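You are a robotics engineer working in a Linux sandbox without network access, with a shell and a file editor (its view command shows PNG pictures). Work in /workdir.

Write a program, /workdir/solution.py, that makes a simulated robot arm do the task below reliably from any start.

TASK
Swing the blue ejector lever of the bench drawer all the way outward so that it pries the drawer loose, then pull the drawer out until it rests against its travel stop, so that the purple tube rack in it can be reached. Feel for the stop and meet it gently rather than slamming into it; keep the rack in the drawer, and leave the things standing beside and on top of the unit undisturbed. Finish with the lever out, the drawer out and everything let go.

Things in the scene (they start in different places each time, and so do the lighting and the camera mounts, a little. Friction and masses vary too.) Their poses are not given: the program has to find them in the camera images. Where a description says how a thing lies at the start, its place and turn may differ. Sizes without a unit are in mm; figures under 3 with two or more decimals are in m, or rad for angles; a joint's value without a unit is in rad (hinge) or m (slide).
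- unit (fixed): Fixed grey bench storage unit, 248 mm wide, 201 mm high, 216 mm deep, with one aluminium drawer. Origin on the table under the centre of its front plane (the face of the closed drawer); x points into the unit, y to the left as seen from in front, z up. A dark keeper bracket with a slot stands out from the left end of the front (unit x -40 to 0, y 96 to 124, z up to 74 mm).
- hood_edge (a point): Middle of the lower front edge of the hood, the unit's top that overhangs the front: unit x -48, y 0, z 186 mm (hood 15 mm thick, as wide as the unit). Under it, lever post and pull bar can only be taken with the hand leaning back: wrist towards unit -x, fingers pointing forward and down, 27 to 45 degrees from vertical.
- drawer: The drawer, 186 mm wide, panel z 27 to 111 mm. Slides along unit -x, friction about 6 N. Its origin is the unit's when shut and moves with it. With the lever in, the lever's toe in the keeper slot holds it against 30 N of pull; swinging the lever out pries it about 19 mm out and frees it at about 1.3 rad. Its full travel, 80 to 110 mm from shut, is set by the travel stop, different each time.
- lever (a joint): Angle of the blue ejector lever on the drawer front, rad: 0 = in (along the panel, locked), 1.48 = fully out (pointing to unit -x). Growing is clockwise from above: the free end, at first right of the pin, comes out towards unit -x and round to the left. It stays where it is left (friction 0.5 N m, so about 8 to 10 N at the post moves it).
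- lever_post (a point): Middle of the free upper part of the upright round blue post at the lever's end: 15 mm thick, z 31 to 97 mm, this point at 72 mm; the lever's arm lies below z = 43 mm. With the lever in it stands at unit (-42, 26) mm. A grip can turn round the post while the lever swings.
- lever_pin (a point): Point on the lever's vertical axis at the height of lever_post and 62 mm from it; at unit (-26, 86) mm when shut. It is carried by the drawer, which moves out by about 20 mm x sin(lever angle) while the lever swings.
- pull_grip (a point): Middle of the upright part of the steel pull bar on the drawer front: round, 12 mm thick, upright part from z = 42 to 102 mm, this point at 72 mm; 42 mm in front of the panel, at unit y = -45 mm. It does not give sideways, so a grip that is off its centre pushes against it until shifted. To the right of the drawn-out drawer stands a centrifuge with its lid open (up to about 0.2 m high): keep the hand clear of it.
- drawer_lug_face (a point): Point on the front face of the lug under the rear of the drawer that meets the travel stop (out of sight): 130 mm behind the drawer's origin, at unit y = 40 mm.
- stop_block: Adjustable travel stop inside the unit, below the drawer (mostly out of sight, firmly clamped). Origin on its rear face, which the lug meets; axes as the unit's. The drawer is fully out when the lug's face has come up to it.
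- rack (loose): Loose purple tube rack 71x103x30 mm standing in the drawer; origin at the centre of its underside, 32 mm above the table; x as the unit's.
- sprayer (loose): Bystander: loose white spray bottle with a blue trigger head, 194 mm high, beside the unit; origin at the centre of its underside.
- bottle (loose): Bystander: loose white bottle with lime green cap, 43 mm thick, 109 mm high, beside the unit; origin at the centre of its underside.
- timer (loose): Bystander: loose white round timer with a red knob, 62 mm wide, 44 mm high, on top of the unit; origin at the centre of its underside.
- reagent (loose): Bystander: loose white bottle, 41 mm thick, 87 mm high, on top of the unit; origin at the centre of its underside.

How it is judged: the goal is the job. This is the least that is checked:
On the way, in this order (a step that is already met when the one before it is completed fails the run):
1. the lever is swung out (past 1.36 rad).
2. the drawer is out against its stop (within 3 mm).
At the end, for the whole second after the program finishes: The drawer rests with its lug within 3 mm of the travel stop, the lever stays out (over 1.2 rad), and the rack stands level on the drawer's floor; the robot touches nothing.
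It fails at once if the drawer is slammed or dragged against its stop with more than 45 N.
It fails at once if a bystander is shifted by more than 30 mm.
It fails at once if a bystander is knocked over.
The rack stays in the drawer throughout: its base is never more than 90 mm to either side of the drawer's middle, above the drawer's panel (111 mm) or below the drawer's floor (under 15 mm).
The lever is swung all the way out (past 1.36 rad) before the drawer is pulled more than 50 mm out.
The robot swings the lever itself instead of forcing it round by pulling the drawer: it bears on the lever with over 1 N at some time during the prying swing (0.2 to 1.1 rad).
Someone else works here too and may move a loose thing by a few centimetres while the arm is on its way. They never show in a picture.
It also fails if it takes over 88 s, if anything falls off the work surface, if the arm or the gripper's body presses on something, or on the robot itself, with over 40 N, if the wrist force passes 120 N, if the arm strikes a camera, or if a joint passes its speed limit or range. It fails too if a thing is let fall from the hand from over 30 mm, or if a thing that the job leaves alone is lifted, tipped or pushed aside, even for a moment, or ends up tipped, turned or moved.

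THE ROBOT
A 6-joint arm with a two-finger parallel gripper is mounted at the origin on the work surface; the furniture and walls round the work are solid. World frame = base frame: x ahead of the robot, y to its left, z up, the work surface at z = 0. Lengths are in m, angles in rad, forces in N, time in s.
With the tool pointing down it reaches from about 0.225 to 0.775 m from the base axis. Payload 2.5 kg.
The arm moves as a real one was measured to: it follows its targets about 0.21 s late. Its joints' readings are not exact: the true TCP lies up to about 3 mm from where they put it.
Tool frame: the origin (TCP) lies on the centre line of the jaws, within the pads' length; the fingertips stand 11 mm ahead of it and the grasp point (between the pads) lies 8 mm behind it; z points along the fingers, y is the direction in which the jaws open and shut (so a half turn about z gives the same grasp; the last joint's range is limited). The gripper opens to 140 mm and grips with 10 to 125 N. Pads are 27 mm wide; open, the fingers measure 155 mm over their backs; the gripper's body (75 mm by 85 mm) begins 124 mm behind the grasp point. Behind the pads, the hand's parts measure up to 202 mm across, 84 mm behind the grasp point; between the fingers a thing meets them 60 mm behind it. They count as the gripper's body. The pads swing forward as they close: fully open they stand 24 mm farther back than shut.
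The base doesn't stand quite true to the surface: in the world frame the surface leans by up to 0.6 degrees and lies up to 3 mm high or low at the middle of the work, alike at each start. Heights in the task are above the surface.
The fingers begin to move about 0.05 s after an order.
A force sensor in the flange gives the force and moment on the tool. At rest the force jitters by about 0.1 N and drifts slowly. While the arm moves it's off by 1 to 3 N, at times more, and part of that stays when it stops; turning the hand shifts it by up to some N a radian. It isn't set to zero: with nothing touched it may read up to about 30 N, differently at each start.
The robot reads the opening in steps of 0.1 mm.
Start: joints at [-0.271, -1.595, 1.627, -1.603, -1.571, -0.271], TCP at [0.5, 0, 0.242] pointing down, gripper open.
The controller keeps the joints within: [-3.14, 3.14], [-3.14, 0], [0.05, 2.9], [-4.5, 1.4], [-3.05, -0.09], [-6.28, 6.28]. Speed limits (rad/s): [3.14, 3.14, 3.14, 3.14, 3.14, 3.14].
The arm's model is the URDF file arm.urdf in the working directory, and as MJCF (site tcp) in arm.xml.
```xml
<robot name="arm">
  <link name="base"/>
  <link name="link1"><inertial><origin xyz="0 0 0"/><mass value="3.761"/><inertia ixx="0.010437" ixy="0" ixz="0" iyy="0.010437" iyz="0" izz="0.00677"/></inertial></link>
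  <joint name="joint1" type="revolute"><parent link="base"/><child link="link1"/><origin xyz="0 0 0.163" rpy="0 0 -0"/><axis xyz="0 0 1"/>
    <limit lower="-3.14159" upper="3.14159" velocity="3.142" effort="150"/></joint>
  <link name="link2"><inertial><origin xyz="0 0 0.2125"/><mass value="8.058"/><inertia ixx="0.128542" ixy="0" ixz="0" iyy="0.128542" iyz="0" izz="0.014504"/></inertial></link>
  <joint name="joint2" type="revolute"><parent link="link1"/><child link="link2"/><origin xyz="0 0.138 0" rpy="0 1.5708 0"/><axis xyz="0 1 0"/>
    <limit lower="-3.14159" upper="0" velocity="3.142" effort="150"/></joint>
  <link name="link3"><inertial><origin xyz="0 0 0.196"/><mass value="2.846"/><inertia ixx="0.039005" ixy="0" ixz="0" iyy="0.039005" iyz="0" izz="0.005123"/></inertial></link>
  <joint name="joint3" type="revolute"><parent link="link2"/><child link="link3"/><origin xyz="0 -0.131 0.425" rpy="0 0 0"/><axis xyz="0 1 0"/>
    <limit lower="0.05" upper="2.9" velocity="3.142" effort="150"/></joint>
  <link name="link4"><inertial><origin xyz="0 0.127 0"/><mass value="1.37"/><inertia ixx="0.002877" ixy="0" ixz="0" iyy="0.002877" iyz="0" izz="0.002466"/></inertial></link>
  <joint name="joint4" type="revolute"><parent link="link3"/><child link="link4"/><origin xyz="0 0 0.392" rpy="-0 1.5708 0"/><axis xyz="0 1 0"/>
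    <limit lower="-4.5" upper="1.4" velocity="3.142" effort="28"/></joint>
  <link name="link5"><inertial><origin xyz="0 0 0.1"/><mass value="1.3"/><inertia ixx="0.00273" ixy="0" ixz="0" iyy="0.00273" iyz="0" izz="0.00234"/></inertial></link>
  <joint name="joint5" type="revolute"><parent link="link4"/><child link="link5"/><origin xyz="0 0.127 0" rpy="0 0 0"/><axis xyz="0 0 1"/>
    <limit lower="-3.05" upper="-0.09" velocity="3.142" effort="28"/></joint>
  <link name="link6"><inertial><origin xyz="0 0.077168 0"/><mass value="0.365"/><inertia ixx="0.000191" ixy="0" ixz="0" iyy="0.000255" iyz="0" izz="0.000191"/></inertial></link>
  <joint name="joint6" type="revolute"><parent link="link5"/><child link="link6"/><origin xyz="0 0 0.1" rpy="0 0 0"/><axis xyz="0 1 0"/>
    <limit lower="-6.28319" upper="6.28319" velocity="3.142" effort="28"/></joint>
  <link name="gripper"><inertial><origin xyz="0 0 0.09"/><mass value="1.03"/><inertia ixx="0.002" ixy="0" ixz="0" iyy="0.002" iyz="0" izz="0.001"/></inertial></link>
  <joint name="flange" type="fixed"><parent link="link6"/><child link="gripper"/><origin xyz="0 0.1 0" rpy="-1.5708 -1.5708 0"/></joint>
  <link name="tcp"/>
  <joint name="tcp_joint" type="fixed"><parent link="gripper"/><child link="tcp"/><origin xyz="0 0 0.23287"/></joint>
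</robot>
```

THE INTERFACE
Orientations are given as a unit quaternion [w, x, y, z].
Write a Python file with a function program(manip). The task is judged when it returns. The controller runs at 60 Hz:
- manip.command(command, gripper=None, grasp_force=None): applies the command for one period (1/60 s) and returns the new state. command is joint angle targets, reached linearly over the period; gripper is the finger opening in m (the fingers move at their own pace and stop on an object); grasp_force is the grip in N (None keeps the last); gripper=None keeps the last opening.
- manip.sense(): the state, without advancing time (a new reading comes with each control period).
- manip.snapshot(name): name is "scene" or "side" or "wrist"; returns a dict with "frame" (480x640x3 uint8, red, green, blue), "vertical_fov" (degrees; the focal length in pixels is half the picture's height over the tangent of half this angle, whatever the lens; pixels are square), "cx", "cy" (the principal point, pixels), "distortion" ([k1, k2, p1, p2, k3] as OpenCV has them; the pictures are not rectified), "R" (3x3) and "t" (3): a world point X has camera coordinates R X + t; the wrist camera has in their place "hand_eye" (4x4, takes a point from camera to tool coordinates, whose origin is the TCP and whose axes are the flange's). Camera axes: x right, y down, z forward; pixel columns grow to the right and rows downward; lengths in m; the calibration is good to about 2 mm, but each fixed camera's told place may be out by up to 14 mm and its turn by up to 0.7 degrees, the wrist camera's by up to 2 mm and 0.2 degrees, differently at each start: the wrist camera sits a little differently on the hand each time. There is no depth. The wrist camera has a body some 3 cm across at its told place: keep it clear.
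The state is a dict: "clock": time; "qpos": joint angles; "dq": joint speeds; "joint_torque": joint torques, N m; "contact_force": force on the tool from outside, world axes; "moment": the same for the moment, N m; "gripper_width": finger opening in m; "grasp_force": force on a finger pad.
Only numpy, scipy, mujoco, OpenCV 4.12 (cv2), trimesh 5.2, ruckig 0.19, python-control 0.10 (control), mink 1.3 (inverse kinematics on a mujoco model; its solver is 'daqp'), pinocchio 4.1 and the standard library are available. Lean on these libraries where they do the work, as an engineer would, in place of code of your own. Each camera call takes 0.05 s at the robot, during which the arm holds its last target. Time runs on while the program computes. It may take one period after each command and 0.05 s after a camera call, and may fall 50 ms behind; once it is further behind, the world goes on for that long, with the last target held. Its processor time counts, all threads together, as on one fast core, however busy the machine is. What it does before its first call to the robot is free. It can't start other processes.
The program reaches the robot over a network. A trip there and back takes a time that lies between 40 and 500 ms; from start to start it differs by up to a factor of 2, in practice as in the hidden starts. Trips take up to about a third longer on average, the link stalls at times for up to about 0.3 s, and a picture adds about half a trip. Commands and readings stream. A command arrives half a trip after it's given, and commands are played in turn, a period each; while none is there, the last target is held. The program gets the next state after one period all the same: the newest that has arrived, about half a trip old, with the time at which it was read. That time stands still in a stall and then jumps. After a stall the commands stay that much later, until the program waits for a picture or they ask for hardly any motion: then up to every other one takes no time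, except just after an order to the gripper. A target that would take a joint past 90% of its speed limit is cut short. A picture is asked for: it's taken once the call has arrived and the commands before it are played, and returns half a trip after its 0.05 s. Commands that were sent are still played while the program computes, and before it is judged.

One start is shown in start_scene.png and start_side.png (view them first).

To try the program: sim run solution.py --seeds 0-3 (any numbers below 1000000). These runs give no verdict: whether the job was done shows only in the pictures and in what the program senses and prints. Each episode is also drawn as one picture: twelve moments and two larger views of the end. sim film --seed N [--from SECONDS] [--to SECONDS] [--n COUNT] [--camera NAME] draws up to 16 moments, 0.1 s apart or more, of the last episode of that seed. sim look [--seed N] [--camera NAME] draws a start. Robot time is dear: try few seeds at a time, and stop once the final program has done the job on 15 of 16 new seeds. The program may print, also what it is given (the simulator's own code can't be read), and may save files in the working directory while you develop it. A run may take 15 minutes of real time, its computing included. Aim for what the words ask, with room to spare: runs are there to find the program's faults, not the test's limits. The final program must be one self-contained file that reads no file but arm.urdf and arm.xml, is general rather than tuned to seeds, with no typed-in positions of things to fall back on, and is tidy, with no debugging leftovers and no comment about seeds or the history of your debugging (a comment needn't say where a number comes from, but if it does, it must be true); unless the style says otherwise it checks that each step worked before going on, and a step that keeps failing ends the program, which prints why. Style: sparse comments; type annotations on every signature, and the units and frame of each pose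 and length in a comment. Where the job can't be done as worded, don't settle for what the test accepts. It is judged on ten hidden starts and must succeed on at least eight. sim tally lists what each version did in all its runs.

View /workdir/start_scene.png

View /workdir/start_side.png

```bash
cd /workdir; ls -la; cat arm.xml; sim --help; nproc; python -V
```

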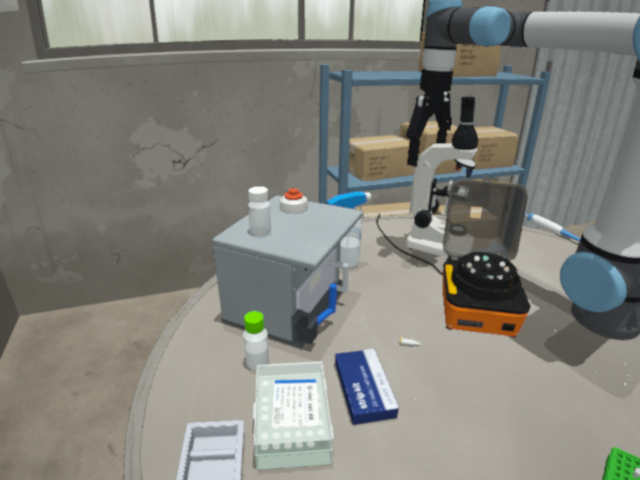

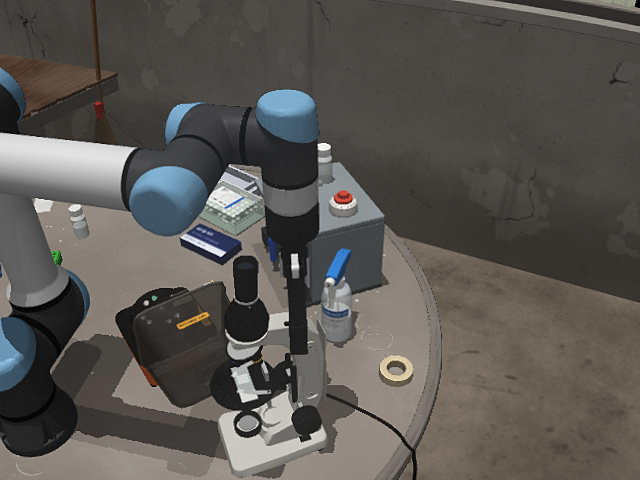

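```text
total 804
drwxr-xr-x  3 agent agent   4096 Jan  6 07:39 .
drwxr-xr-x 23 root  root    4096 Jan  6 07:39 ..
-rw-r--r--  1 agent agent   2854 Jan  1  1970 arm.urdf
-rw-r--r--  1 agent agent   1910 Jan  1  1970 arm.xml
drwxr-xr-x  2 agent agent   4096 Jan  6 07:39 pics
-rw-r--r--  1 agent agent 331175 Jan  1  1970 start_scene.png
-rw-r--r--  1 agent agent 467590 Jan  1  1970 start_side.png
<mujoco model="arm">
  <compiler angle="radian" eulerseq="XYZ"/>
  <worldbody>
    <body name="link1" pos="0 0 0.163" euler="0 0 -0">
      <joint name="joint1" axis="0 0 1" range="-3.14159 3.14159" armature="2.92"/>
      <inertial pos="0 0 0" mass="3.761" fullinertia="0.010437 0.010437 0.00677 0 0 0"/>
      <body name="link2" pos="0 0.138 0" euler="0 1.5708 0">
        <joint name="joint2" axis="0 1 0" range="-3.14159 0" armature="2.93"/>
        <inertial pos="0 0 0.2125" mass="8.058" fullinertia="0.128542 0.128542 0.014504 0 0 0"/>
        <body name="link3" pos="0 -0.131 0.425" euler="0 0 0">
          <joint name="joint3" axis="0 1 0" range="0.05 2.9" armature="2.59"/>
          <inertial pos="0 0 0.196" mass="2.846" fullinertia="0.039005 0.039005 0.005123 0 0 0"/>
          <body name="link4" pos="0 0 0.392" euler="-0 1.5708 0">
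            <joint name="joint4" axis="0 1 0" range="-4.5 1.4" armature="0.304"/>
            <inertial pos="0 0.127 0" mass="1.37" fullinertia="0.002877 0.002877 0.002466 0 0 0"/>
            <body name="link5" pos="0 0.127 0" euler="0 0 0">
              <joint name="joint5" axis="0 0 1" range="-3.05 -0.09" armature="0.299"/>
              <inertial pos="0 0 0.1" mass="1.3" fullinertia="0.00273 0.00273 0.00234 0 0 0"/>
              <body name="link6" pos="0 0 0.1" euler="0 0 0">
                <joint name="joint6" axis="0 1 0" range="-6.28319 6.28319" armature="0.292"/>
                <inertial pos="0 0.077168 0" mass="0.365" fullinertia="0.000191 0.000255 0.000191 0 0 0"/>
                <body name="gripper" pos="0 0.1 0" euler="-1.5708 -1.5708 0">
                  <inertial pos="0 0 0.090" mass="1.03" diaginertia="0.002 0.002 0.001"/>
                  <site name="tcp" pos="0 0 0.23287"/>
                </body>
              </body>
            </body>
          </body>
        </body>
      </body>
    </body>
  </worldbody>
</mujoco>usage: sim [-h] {run,look,film,tally} ...

positional arguments:
  {run,look,film,tally}

options:
  -h, --help            show this help message and exit
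4
Python 3.13.15
```

```bash
cd /workdir; sim run --help; sim look --help; sim film --help; for s in 1 2 3 4 5 6; do sim look --seed $s; done; ls pics
```

```text
usage: sim run [-h] [--seeds SEEDS] [--film] program

positional arguments:
  program

options:
  -h, --help     show this help message and exit
  --seeds SEEDS
  --film
usage: sim look [-h] [--seed SEED] [--camera CAMERA]

options:
  -h, --help       show this help message and exit
  --seed SEED
  --camera CAMERA
usage: sim film [-h] [--seed SEED] [--from START] [--to STOP] [--n N]
                [--camera CAMERA]

options:
  -h, --help       show this help message and exit
  --seed SEED
  --from START
  --to STOP
  --n N
  --camera CAMERA
picture: /workdir/pics/look_1.png
picture: /workdir/pics/look_2.png
picture: /workdir/pics/look_3.png
picture: /workdir/pics/look_4.png
picture: /workdir/pics/look_5.png
picture: /workdir/pics/look_6.png
look_1.png
look_2.png
look_3.png
look_4.png
look_5.png
look_6.png
```

```bash
cd /workdir; python -c "
import cv2,numpy as np
im=[cv2.imread(f'pics/look_{i}.png') for i in range(1,7)]
print(im[0].shape)
cv2.imwrite('pics/m.png',np.vstack([np.hstack(im[:3]),np.hstack(im[3:])]))"
```

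View /workdir/pics/m.png

```text
(480, 640, 3)
```

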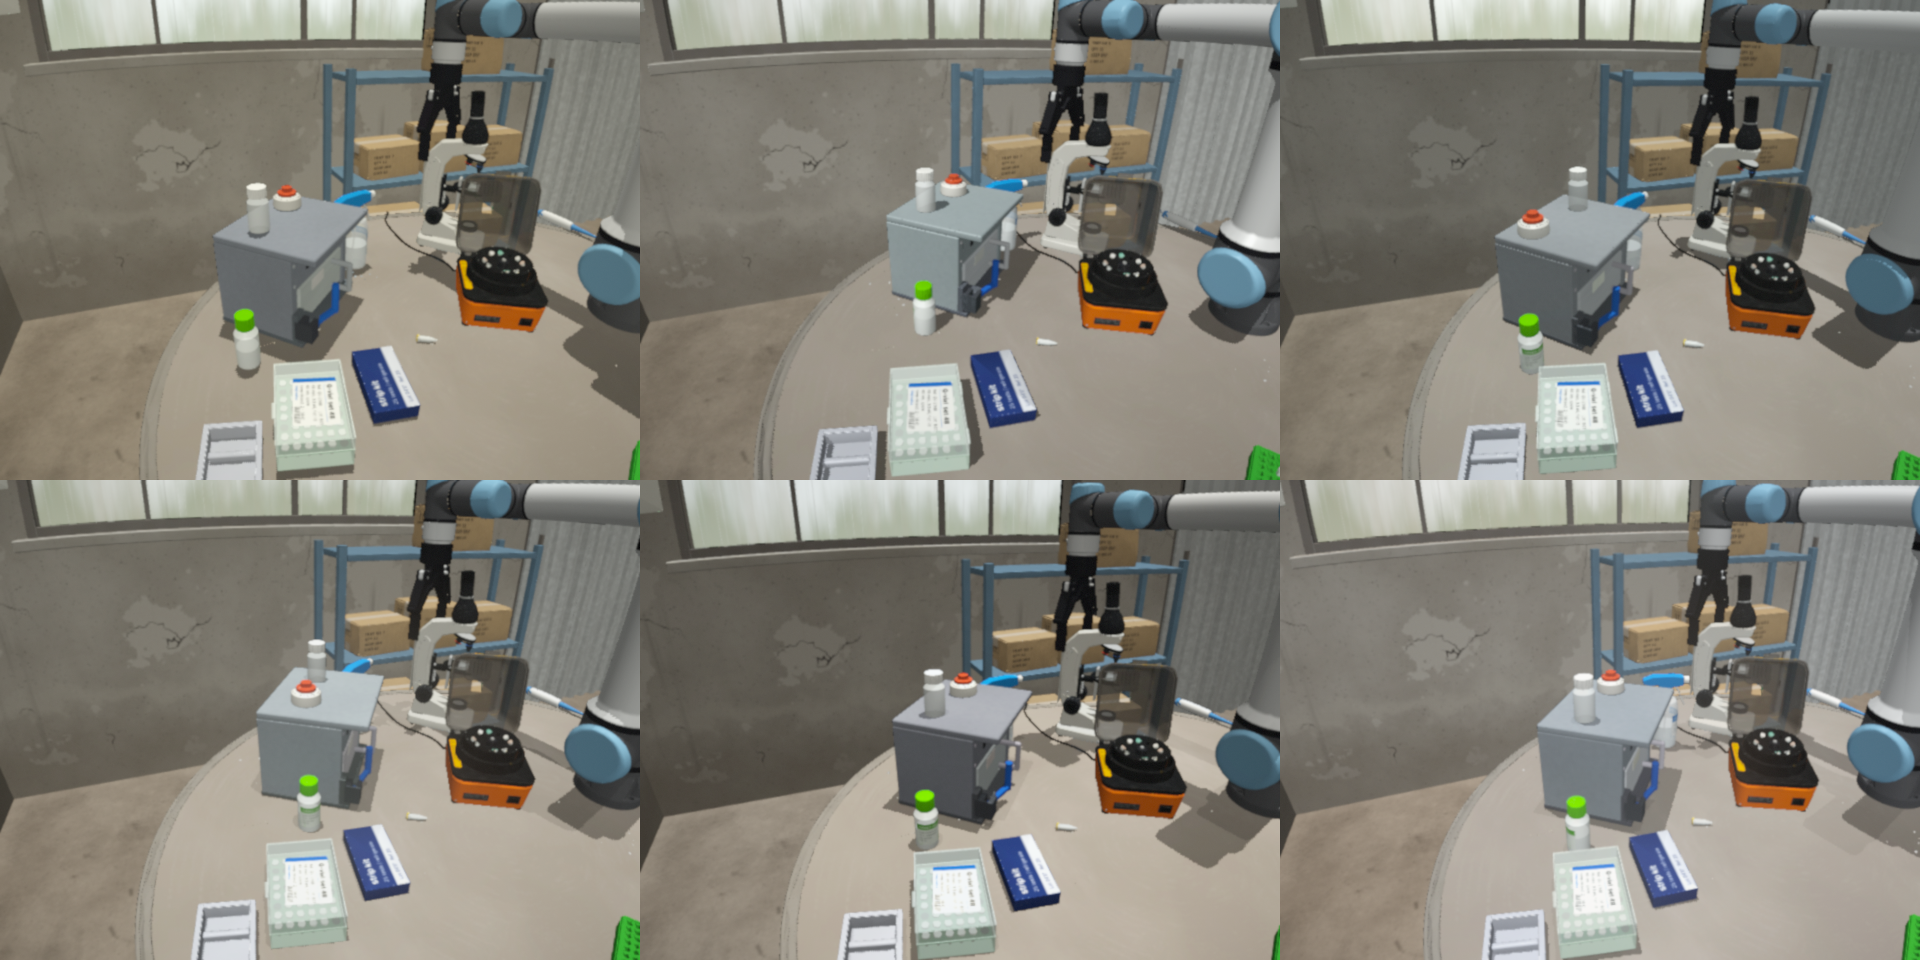

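```bash
cd /workdir; mkdir -p data; cat > probe0.py <<'E'
import pickle, numpy as np, time
def program(manip):
    s=manip.sense(); print(s)
    out={}
    for n in ['scene','side','wrist']:
        out[n]=manip.snapshot(n); print(n,{k:v for k,v in out[n].items() if k!='frame'}, manip.sense()['clock'])
    out['s']=manip.sense()
    pickle.dump(out,open('data/p0_%d.pkl'%(time.time()*1000),'wb'))
E
sim run probe0.py --seeds 0-0; ls data pics
```

```text
seed 0: ran (2.44 s)
  peaks (forces smoothed over 0.04 s; joint_speed as a share of its limit): {'wrist_N': 0.02, 'joint_speed': 0.0}
  printed:
    {'clock': 0.0, 'qpos': array([-0.27132 , -1.594512,  1.627236, -1.603488, -1.5708  , -0.271344]), 'dq': array([ 1.29349462e-03, -7.27572060e-04, -2.59749221e-03, -8.46655629e-04,
           -1.86431494e-03,  7.33730010e-05]), 'joint_torque': array([ 7.59224213e-04, -2.25843140e+01, -2.37201344e+01, -2.66248883e+00,
           -5.58150379e-03,  5.54356972e-03]), 'contact_force': array([  4.48829532,   8.37213823, -14.0071049 ]), 'moment': array([ 0.15762224, -0.11632732, -0.0180643 ]), 'grasp_force': 0.0, 'gripper_width': 0.139995}
    scene {'vertical_fov': 60.38382522025299, 'cx': 319.0360857657613, 'cy': 240.27661598390586, 'distortion': array([-0.09643636,  0.        ,  0.        ,  0.        ,  0.        ]), 'R': array([[-0.78480418, -0.6193862 , -0.02105075],
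           [-0.27306167,  0.37608052, -0.88543818],
           [ 0.55634497, -0.68914743, -0.46428019]]), 't': array([0.62529295, 0.1331492 , 0.87696728])} 0.2667
    side {'vertical_fov': 42.80142154422732, 'cx': 321.0502523463417, 'cy': 236.08306114643875, 'distortion': array([-0.16288285,  0.        ,  0.        ,  0.        ,  0.        ]), 'R': array([[ 0.99582007, -0.08693145, -0.02802345],
           [-0.07404473, -0.58871677, -0.80494095],
           [ 0.05347681,  0.80365135, -0.59269279]]), 't': array([-0.50354238,  0.35380285,  1.07731621])} 0.6583
    wrist {'vertical_fov': 54.77133329890083, 'cx': 321.2067601102868, 'cy': 237.7601490294146, 'distortion': array([-0.09583931,  0.        ,  0.        ,  0.        ,  0.        ]), 'hand_eye': array([[-7.02274786e-04, -9.74791704e-01, -2.23115755e-01,
             7.25541273e-02],
           [ 9.99999747e-01, -7.09375857e-04, -4.83197929e-05,
            -1.83774251e-02],
           [-1.11171196e-04, -2.23115732e-01,  9.74791956e-01,
            -2.13341594e-01],
           [ 0.00000000e+00,  0.00000000e+00,  0.00000000e+00,
             1.00000000e+00]])} 1.025
1 run
data:
p0_1799221278802.pkl

pics:
look_1.png
look_2.png
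look_3.png
look_4.png
look_5.png
look_6.png
m.png
```

```bash
cd /workdir; cat > t.py <<'E'
import pickle,glob,cv2,numpy as np,mujoco
np.set_printoptions(precision=3,suppress=True)
d=pickle.load(open(glob.glob('data/p0*')[0],'rb'))
cv2.imwrite('pics/w.png',d['wrist']['frame'][...,::-1])
m=mujoco.MjModel.from_xml_path('arm.xml');D=mujoco.MjData(m);D.qpos[:]=d['s']['qpos'];mujoco.mj_kinematics(m,D);print(D.site_xpos,D.site_xmat.reshape(3,3))
for n in ['scene','side']: print(-d[n]['R'].T@d[n]['t'])
def bp(c,u,v,z):
    f=240/np.tan(np.radians(c['vertical_fov']/2));K=np.array([[f,0,c['cx']],[0,f,c['cy']],[0,0,1]])
    p=cv2.undistortPoints(np.array([[[u,v]]],float),K,c['distortion'])[0,0]
    r=c['R'].T@[*p,1];o=-c['R'].T@c['t'];return o+r*(z-o[2])/r[2]
for n,(u,v,z) in dict(hoodFL=(311,265,.201),hoodFR=(362,211,.201),BL=(214,239,.201),post=(333,287,.097),cen1=(447,328,0),cen2=(519,335,0),box=(372,350,.02),box2=(397,410,.02)).items(): print(n,bp(d['scene'],u,v,z))
for n,(u,v,z) in dict(lid1=(130,313,.2),lid2=(225,283,.2),micro=(245,260,.33),spray=(337,340,0)).items(): print(n,bp(d['side'],u,v,z))
E
python t.py
```

View /workdir/pics/w.png

```text
[[0.5   0.    0.242]] [[ 1. -0. -0.]
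 [-0. -1. -0.]
 [-0.  0. -1.]]
[0.039 0.942 0.538]
[ 0.47  -0.701  0.909]
hoodFL [0.401 0.515 0.201]
hoodFR [0.452 0.289 0.201]
BL [0.6   0.549 0.201]
post [0.428 0.421 0.097]
cen1 [0.243 0.289 0.   ]
cen2 [0.118 0.226 0.   ]
box [0.32 0.45 0.02]
box2 [0.218 0.54  0.02 ]
lid1 [0.188 0.079 0.2  ]
lid2 [0.351 0.141 0.2  ]
micro [0.402 0.037 0.33 ]
spray [ 0.553  0.171 -0.   ]
```

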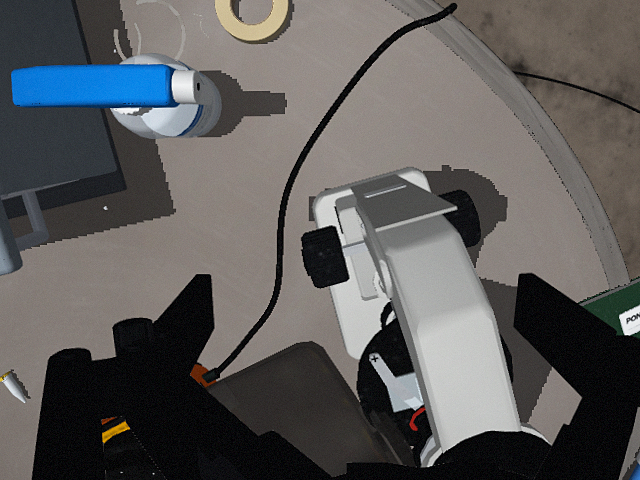

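```bash
cd /workdir; cat >> t.py <<'E'
def ray(c,u,v):
    f=240/np.tan(np.radians(c['vertical_fov']/2));K=np.array([[f,0,c['cx']],[0,f,c['cy']],[0,0,1]])
    p=cv2.undistortPoints(np.array([[[u,v]]],float),K,c['distortion'])[0,0]
    r=c['R'].T@[*p,1];return -c['R'].T@c['t'],r/np.linalg.norm(r)
def tri(a,b):
    A=0;B=0
    for o,r in (ray(d['scene'],*a),ray(d['side'],*b)):
        P=np.eye(3)-np.outer(r,r);A=A+P;B=B+P@o
    return np.linalg.solve(A,B)
print('eyepiece',tri((467,98),(245,260)),'lidA',tri((449,181),(226,282)),'lidB',tri((526,187),(130,315)),'reagent',tri((258,190),(323,146)),'spray',tri((368,196),(329,283)))
cv2.imwrite('pics/w.png',np.hstack([cv2.resize(d['scene']['frame'][150:380,190:560,::-1],None,fx=3,fy=3,interpolation=cv2.INTER_CUBIC),cv2.resize(d['side']['frame'][190:420,100:400,::-1],None,fx=3,fy=3,interpolation=cv2.INTER_CUBIC)]))
E
python t.py | tail -1
```

View /workdir/pics/w.png

```text
eyepiece [ 0.397 -0.049  0.391] lidA [0.353 0.101 0.233] lidB [0.201 0.038 0.233] reagent [0.557 0.472 0.282] spray [0.533 0.146 0.172]
```

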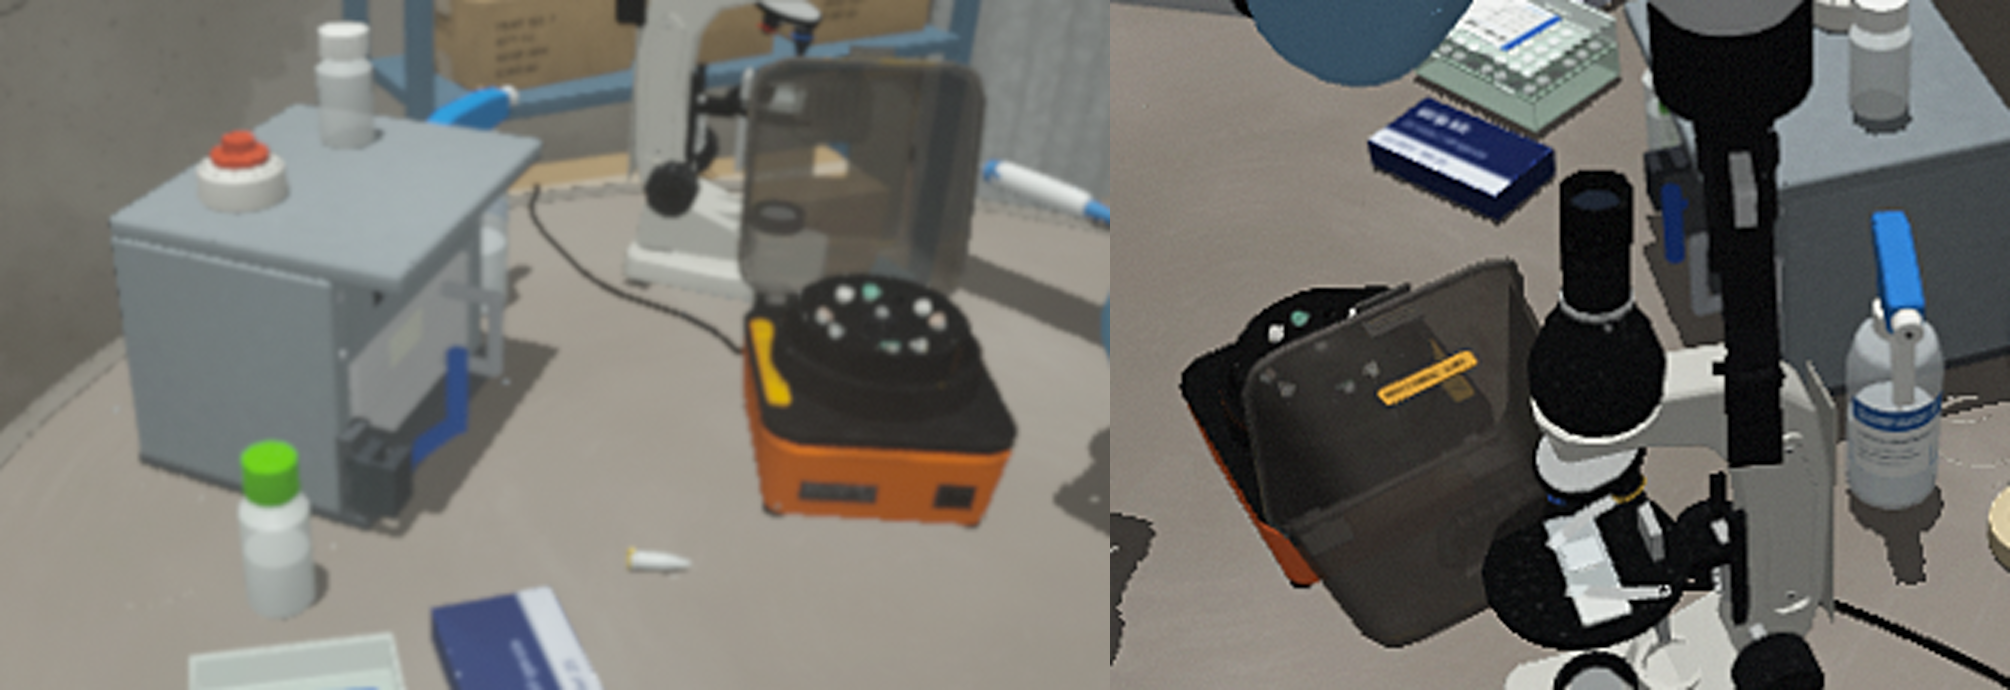

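```bash
cd /workdir; for s in 7 8 9 10 11 12; do sim look --seed $s >/dev/null; done; cat > t2.py <<'E'
import cv2,numpy as np
ims=[]
for i in range(1,13):
    im=cv2.imread(f'pics/look_{i}.png');h=cv2.cvtColor(im,cv2.COLOR_BGR2HSV)
    m=cv2.inRange(h,(100,120,50),(125,255,255))
    n,l,st,c=cv2.connectedComponentsWithStats(m)
    print(i,[(c[k].astype(int).tolist(),int(st[k,4]),np.median(h[l==k],0).tolist()) for k in range(1,n) if st[k,4]>40 and 200<c[k][0]<450 and c[k][1]>150])
    ims.append(cv2.resize(im[160:380,190:420],None,fx=2,fy=2,interpolation=cv2.INTER_CUBIC))
cv2.imwrite('pics/m.png',np.vstack([np.hstack(ims[i:i+4]) for i in (0,4,8)]))
E
python t2.py
```

View /workdir/pics/m.png

```text
1 [([356, 198], 299, [101.0, 214.0, 149.0]), ([331, 303], 345, [107.0, 198.0, 137.0]), ([378, 386], 2000, [112.0, 158.0, 119.0]), ([313, 379], 98, [106.0, 167.5, 203.0])]
2 [([367, 184], 292, [101.0, 220.0, 171.0]), ([351, 278], 270, [109.0, 202.0, 123.0]), ([356, 390], 2047, [113.0, 165.0, 118.0]), ([290, 383], 106, [106.0, 180.0, 197.0])]
3 [([352, 200], 280, [102.0, 213.0, 144.0]), ([331, 306], 337, [108.0, 200.0, 112.0]), ([363, 390], 2004, [112.0, 163.0, 123.0]), ([296, 382], 113, [106.0, 164.0, 207.0])]
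4 [([357, 185], 256, [102.0, 171.5, 198.5]), ([366, 283], 173, [109.0, 152.0, 139.0]), ([367, 377], 1240, [113.0, 128.0, 139.0]), ([304, 378], 94, [106.0, 151.0, 222.0])]
5 [([363, 200], 258, [102.0, 216.0, 129.0]), ([365, 300], 258, [108.0, 205.0, 120.0]), ([379, 394], 1982, [112.0, 165.0, 134.0]), ([313, 387], 105, [105.0, 171.0, 226.0])]
6 [([383, 199], 455, [103.0, 176.0, 176.0]), ([372, 299], 217, [110.0, 164.0, 154.0]), ([373, 382], 1231, [114.0, 128.0, 144.0]), ([313, 386], 91, [107.0, 155.0, 225.0])]
7 [([355, 199], 367, [103.0, 176.0, 139.0]), ([339, 293], 249, [110.0, 160.0, 115.0]), ([362, 393], 1435, [113.0, 136.0, 134.0]), ([297, 393], 84, [107.0, 155.5, 218.0])]
8 [([339, 201], 369, [102.0, 171.0, 164.0]), ([340, 299], 181, [110.0, 143.0, 129.0]), ([300, 384], 78, [107.0, 144.0, 214.0])]
9 [([314, 203], 348, [102.0, 221.0, 146.5]), ([320, 299], 224, [108.0, 203.0, 118.0]), ([359, 393], 2003, [113.0, 168.0, 132.0]), ([295, 387], 101, [106.0, 170.0, 219.0])]
10 [([365, 198], 274, [102.0, 167.0, 184.5]), ([337, 297], 258, [109.0, 153.0, 151.0]), ([369, 399], 975, [113.0, 127.0, 119.0]), ([297, 374], 80, [107.0, 140.0, 199.0])]
11 [([382, 189], 327, [101.0, 221.0, 151.0]), ([363, 284], 281, [108.0, 204.0, 140.0]), ([364, 382], 1928, [113.0, 166.0, 107.0]), ([299, 373], 88, [107.0, 164.5, 182.0])]
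12 [([323, 186], 173, [101.0, 182.0, 223.0]), ([341, 280], 181, [108.0, 204.0, 120.0]), ([361, 389], 2050, [112.0, 168.0, 135.0]), ([296, 386], 108, [106.0, 176.5, 223.0])]
```

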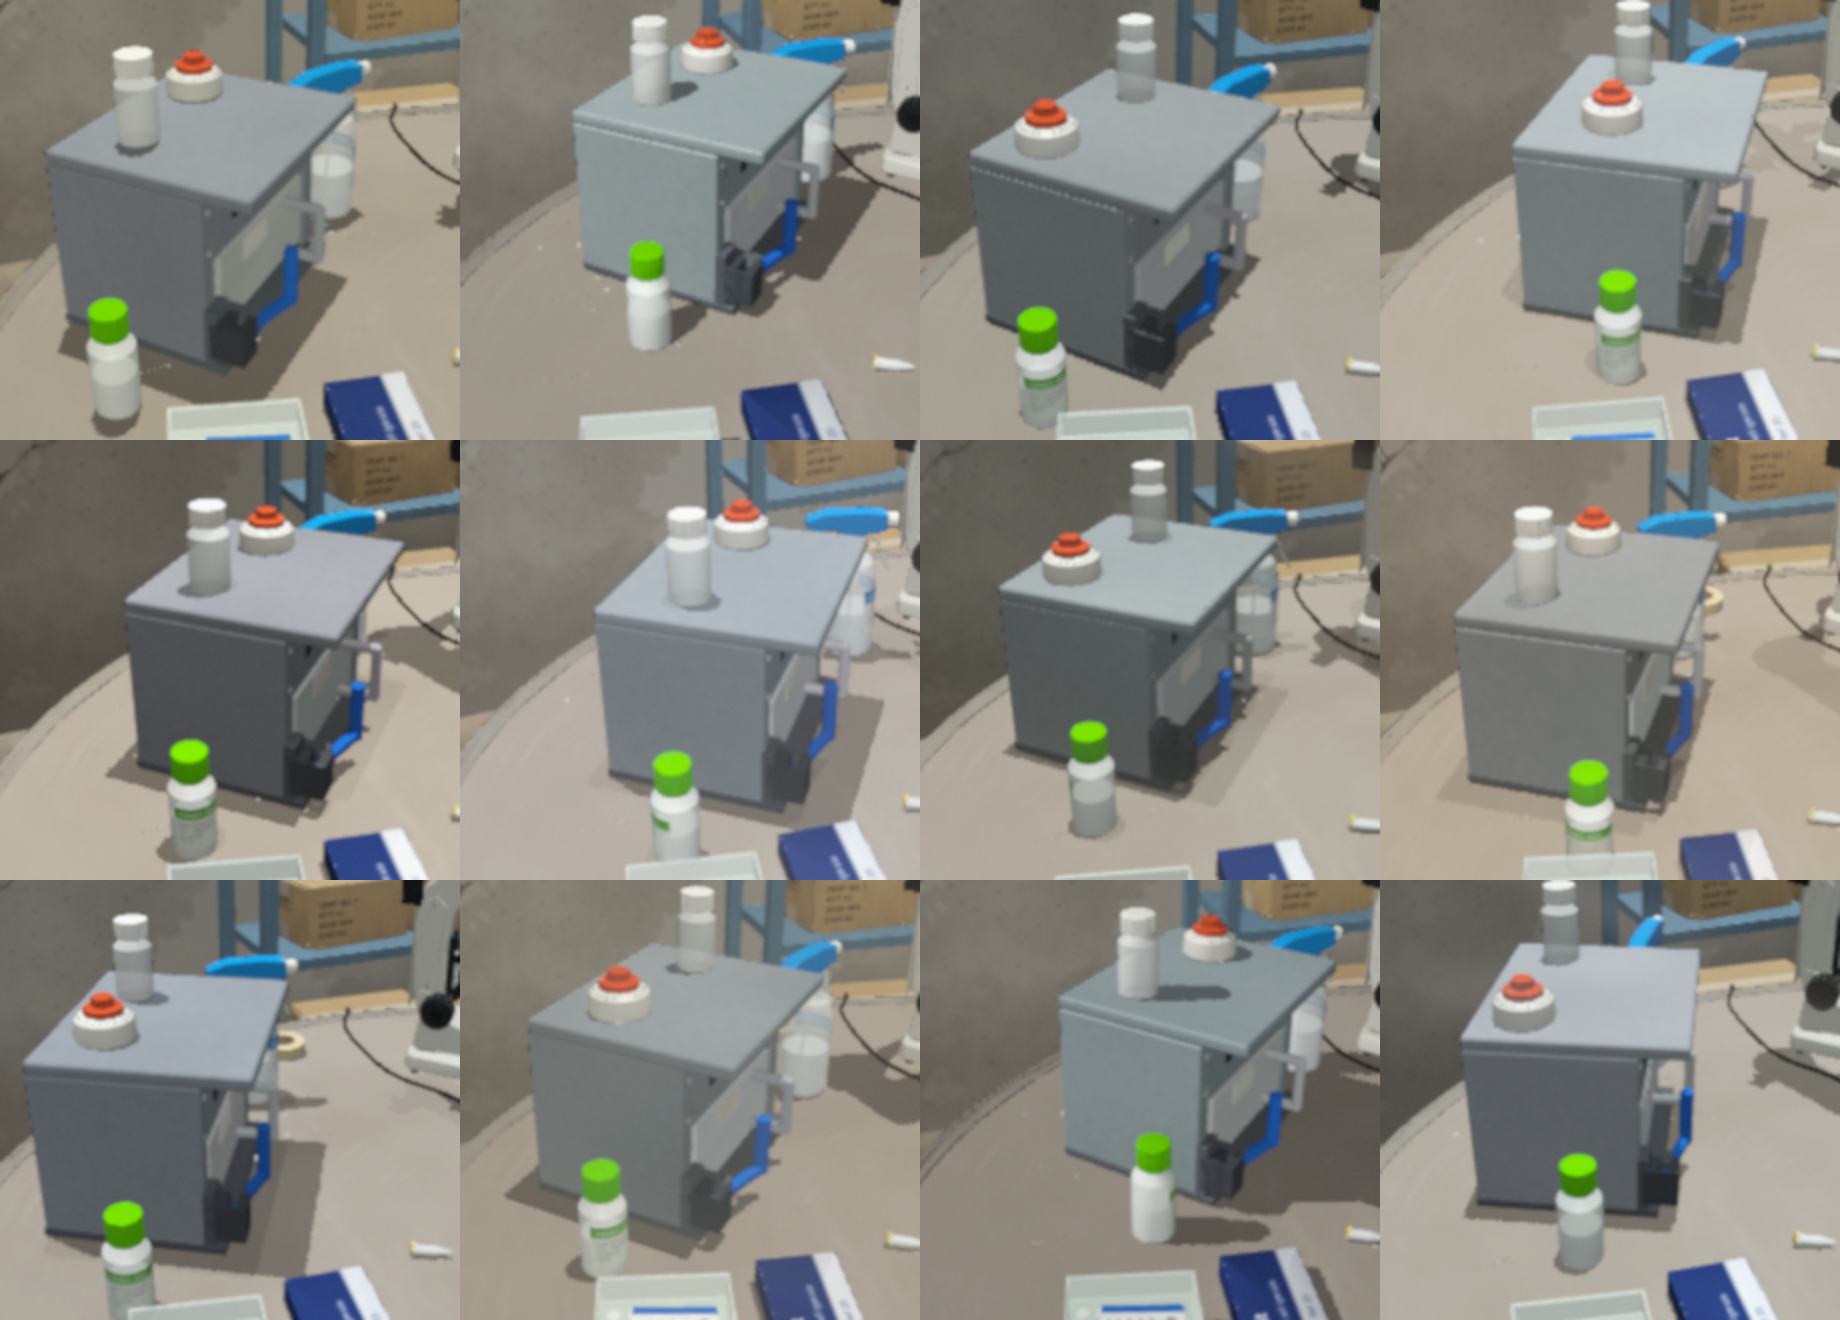

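```bash
cd /workdir; cat > probe1.py <<'E'
import pickle, numpy as np, time, mujoco, mink, cv2
from scipy.spatial.transform import Rotation as Ro
def pose(p,yaw,lean):
    T=np.eye(4);T[:3,:3]=Ro.from_euler('ZYX',[yaw,-lean,np.pi]).as_matrix();T[:3,3]=p;return T
def program(manip):
    m=mujoco.MjModel.from_xml_path('arm.xml');cfg=mink.Configuration(m);task=mink.FrameTask('tcp','site',1.,.3)
    fkc=mink.Configuration(m)
    def fk(q): fkc.update(q);return fkc.get_transform_frame_to_world('tcp','site').as_matrix()
    s=manip.sense();cfg.update(s['qpos']);log=[]
    def move(T,dur,g=None):
        T0=fk(cfg.q);rv=Ro.from_matrix(T[:3,:3]@T0[:3,:3].T).as_rotvec();n=int(dur*60)
        for i in range(1,n+70):
            u=min(1,i/n);u=u**3*(10-15*u+6*u*u);X=np.eye(4);X[:3,:3]=Ro.from_rotvec(rv*u).as_matrix()@T0[:3,:3];X[:3,3]=T0[:3,3]+u*(T[:3,3]-T0[:3,3])
            task.set_target(mink.SE3.from_matrix(X))
            for _ in range(2): cfg.integrate_inplace(mink.solve_ik(cfg,[task],1.,'daqp',1e-9),1.)
            s=manip.command(cfg.q,gripper=g);log.append((cfg.q,s))
        print(s['clock'],cfg.q.round(2),(fk(s['qpos'])[:3,3]-T[:3,3]).round(4),s['contact_force'].round(1))
        return s
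    out={'scene':manip.snapshot('scene'),'w':[]}
    c=out['scene'];h=cv2.cvtColor(c['frame'],cv2.COLOR_RGB2HSV);k=cv2.inRange(h,(105,110,50),(112,255,255));k[:230]=0;k[335:]=0;k[:,:280]=0;k[:,420:]=0
    n,l,st,_=cv2.connectedComponentsWithStats(k);v,u=np.nonzero(l==1+np.argmax(st[1:,4]));uv=[u[v<v.min()+3].mean(),v.min()+1]
    f=240/np.tan(np.radians(c['vertical_fov']/2));K=np.array([[f,0,c['cx']],[0,f,c['cy']],[0,0,1]])
    p=cv2.undistortPoints(np.array([[uv]],float),K,c['distortion'])[0,0];r=c['R'].T@[*p,1];o=-c['R'].T@c['t'];P=o+r*(.097-o[2])/r[2];print(P)
    move(pose([.5,0,.44],0,0),1.5)
    out['side']=manip.snapshot('side')
    yaw=.42;Rz=Ro.from_euler('z',yaw).as_matrix()
    for d,dy,le,dur in [((-.09,-.03,.28),0,.45,2.5),((-.09,-.03,.13),0,.6,1.5),((-.08,.04,.09),-.3,.65,1.5),((-.06,-.03,.05),0,.62,1.5)]:
        s=move(pose(P+Rz@d,yaw+dy,le),dur,.14 if d[2]>.1 else .05)
        w=manip.snapshot('wrist');w['T']=fk(s['qpos']);out['w'].append(w)
    out['log']=log;out['end']=[manip.snapshot('scene'),manip.snapshot('side')]
    pickle.dump(out,open('data/p1_%d.pkl'%(time.time()*1000),'wb'))
E
sim run probe1.py --seeds 1-1; python -c "
import pickle,glob,cv2,numpy as np
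d=pickle.load(open(sorted(glob.glob('data/p1*'))[-1],'rb'))
im=[w['frame'][...,::-1] for w in d['w']+d['end']]
cv2.imwrite('pics/m.png',np.vstack([np.hstack(im[:3]),np.hstack(im[3:])]))"
```

View /workdir/pics/m.png

```text
seed 1: ran (18.95 s)
  peaks (forces smoothed over 0.04 s; joint_speed as a share of its limit): {'wrist_N': 0.65, 'joint_speed': 0.24}
  printed:
    [0.46690123 0.45260725 0.097     ]
    2.95 [-0.27 -1.48  0.99 -1.08 -1.57 -0.27] [ 0. -0. -0.] [ 1.2 -7.5 -4.4]
    7.025 [ 0.57 -1.75  1.62 -1.88 -1.64  0.14] [ 0. -0. -0.] [ 0.4 -6.9 -2.3]
    10.1083 [ 0.59 -1.79  2.13 -2.51 -1.67  0.14] [-0.  0. -0.] [-0.4 -7.1 -1.5]
    13.1833 [ 0.89 -1.54  2.03 -2.56 -2.01  0.66] [-0. -0. -0.] [-2.  -7.9 -1.5]
    16.275 [ 0.58 -1.61  2.23 -2.8  -1.66  0.13] [ 0. -0.  0.] [-0.7 -7.3 -2.3]
seed 1 drawn, picture: /workdir/pics/film_2_1.png
1 run
```

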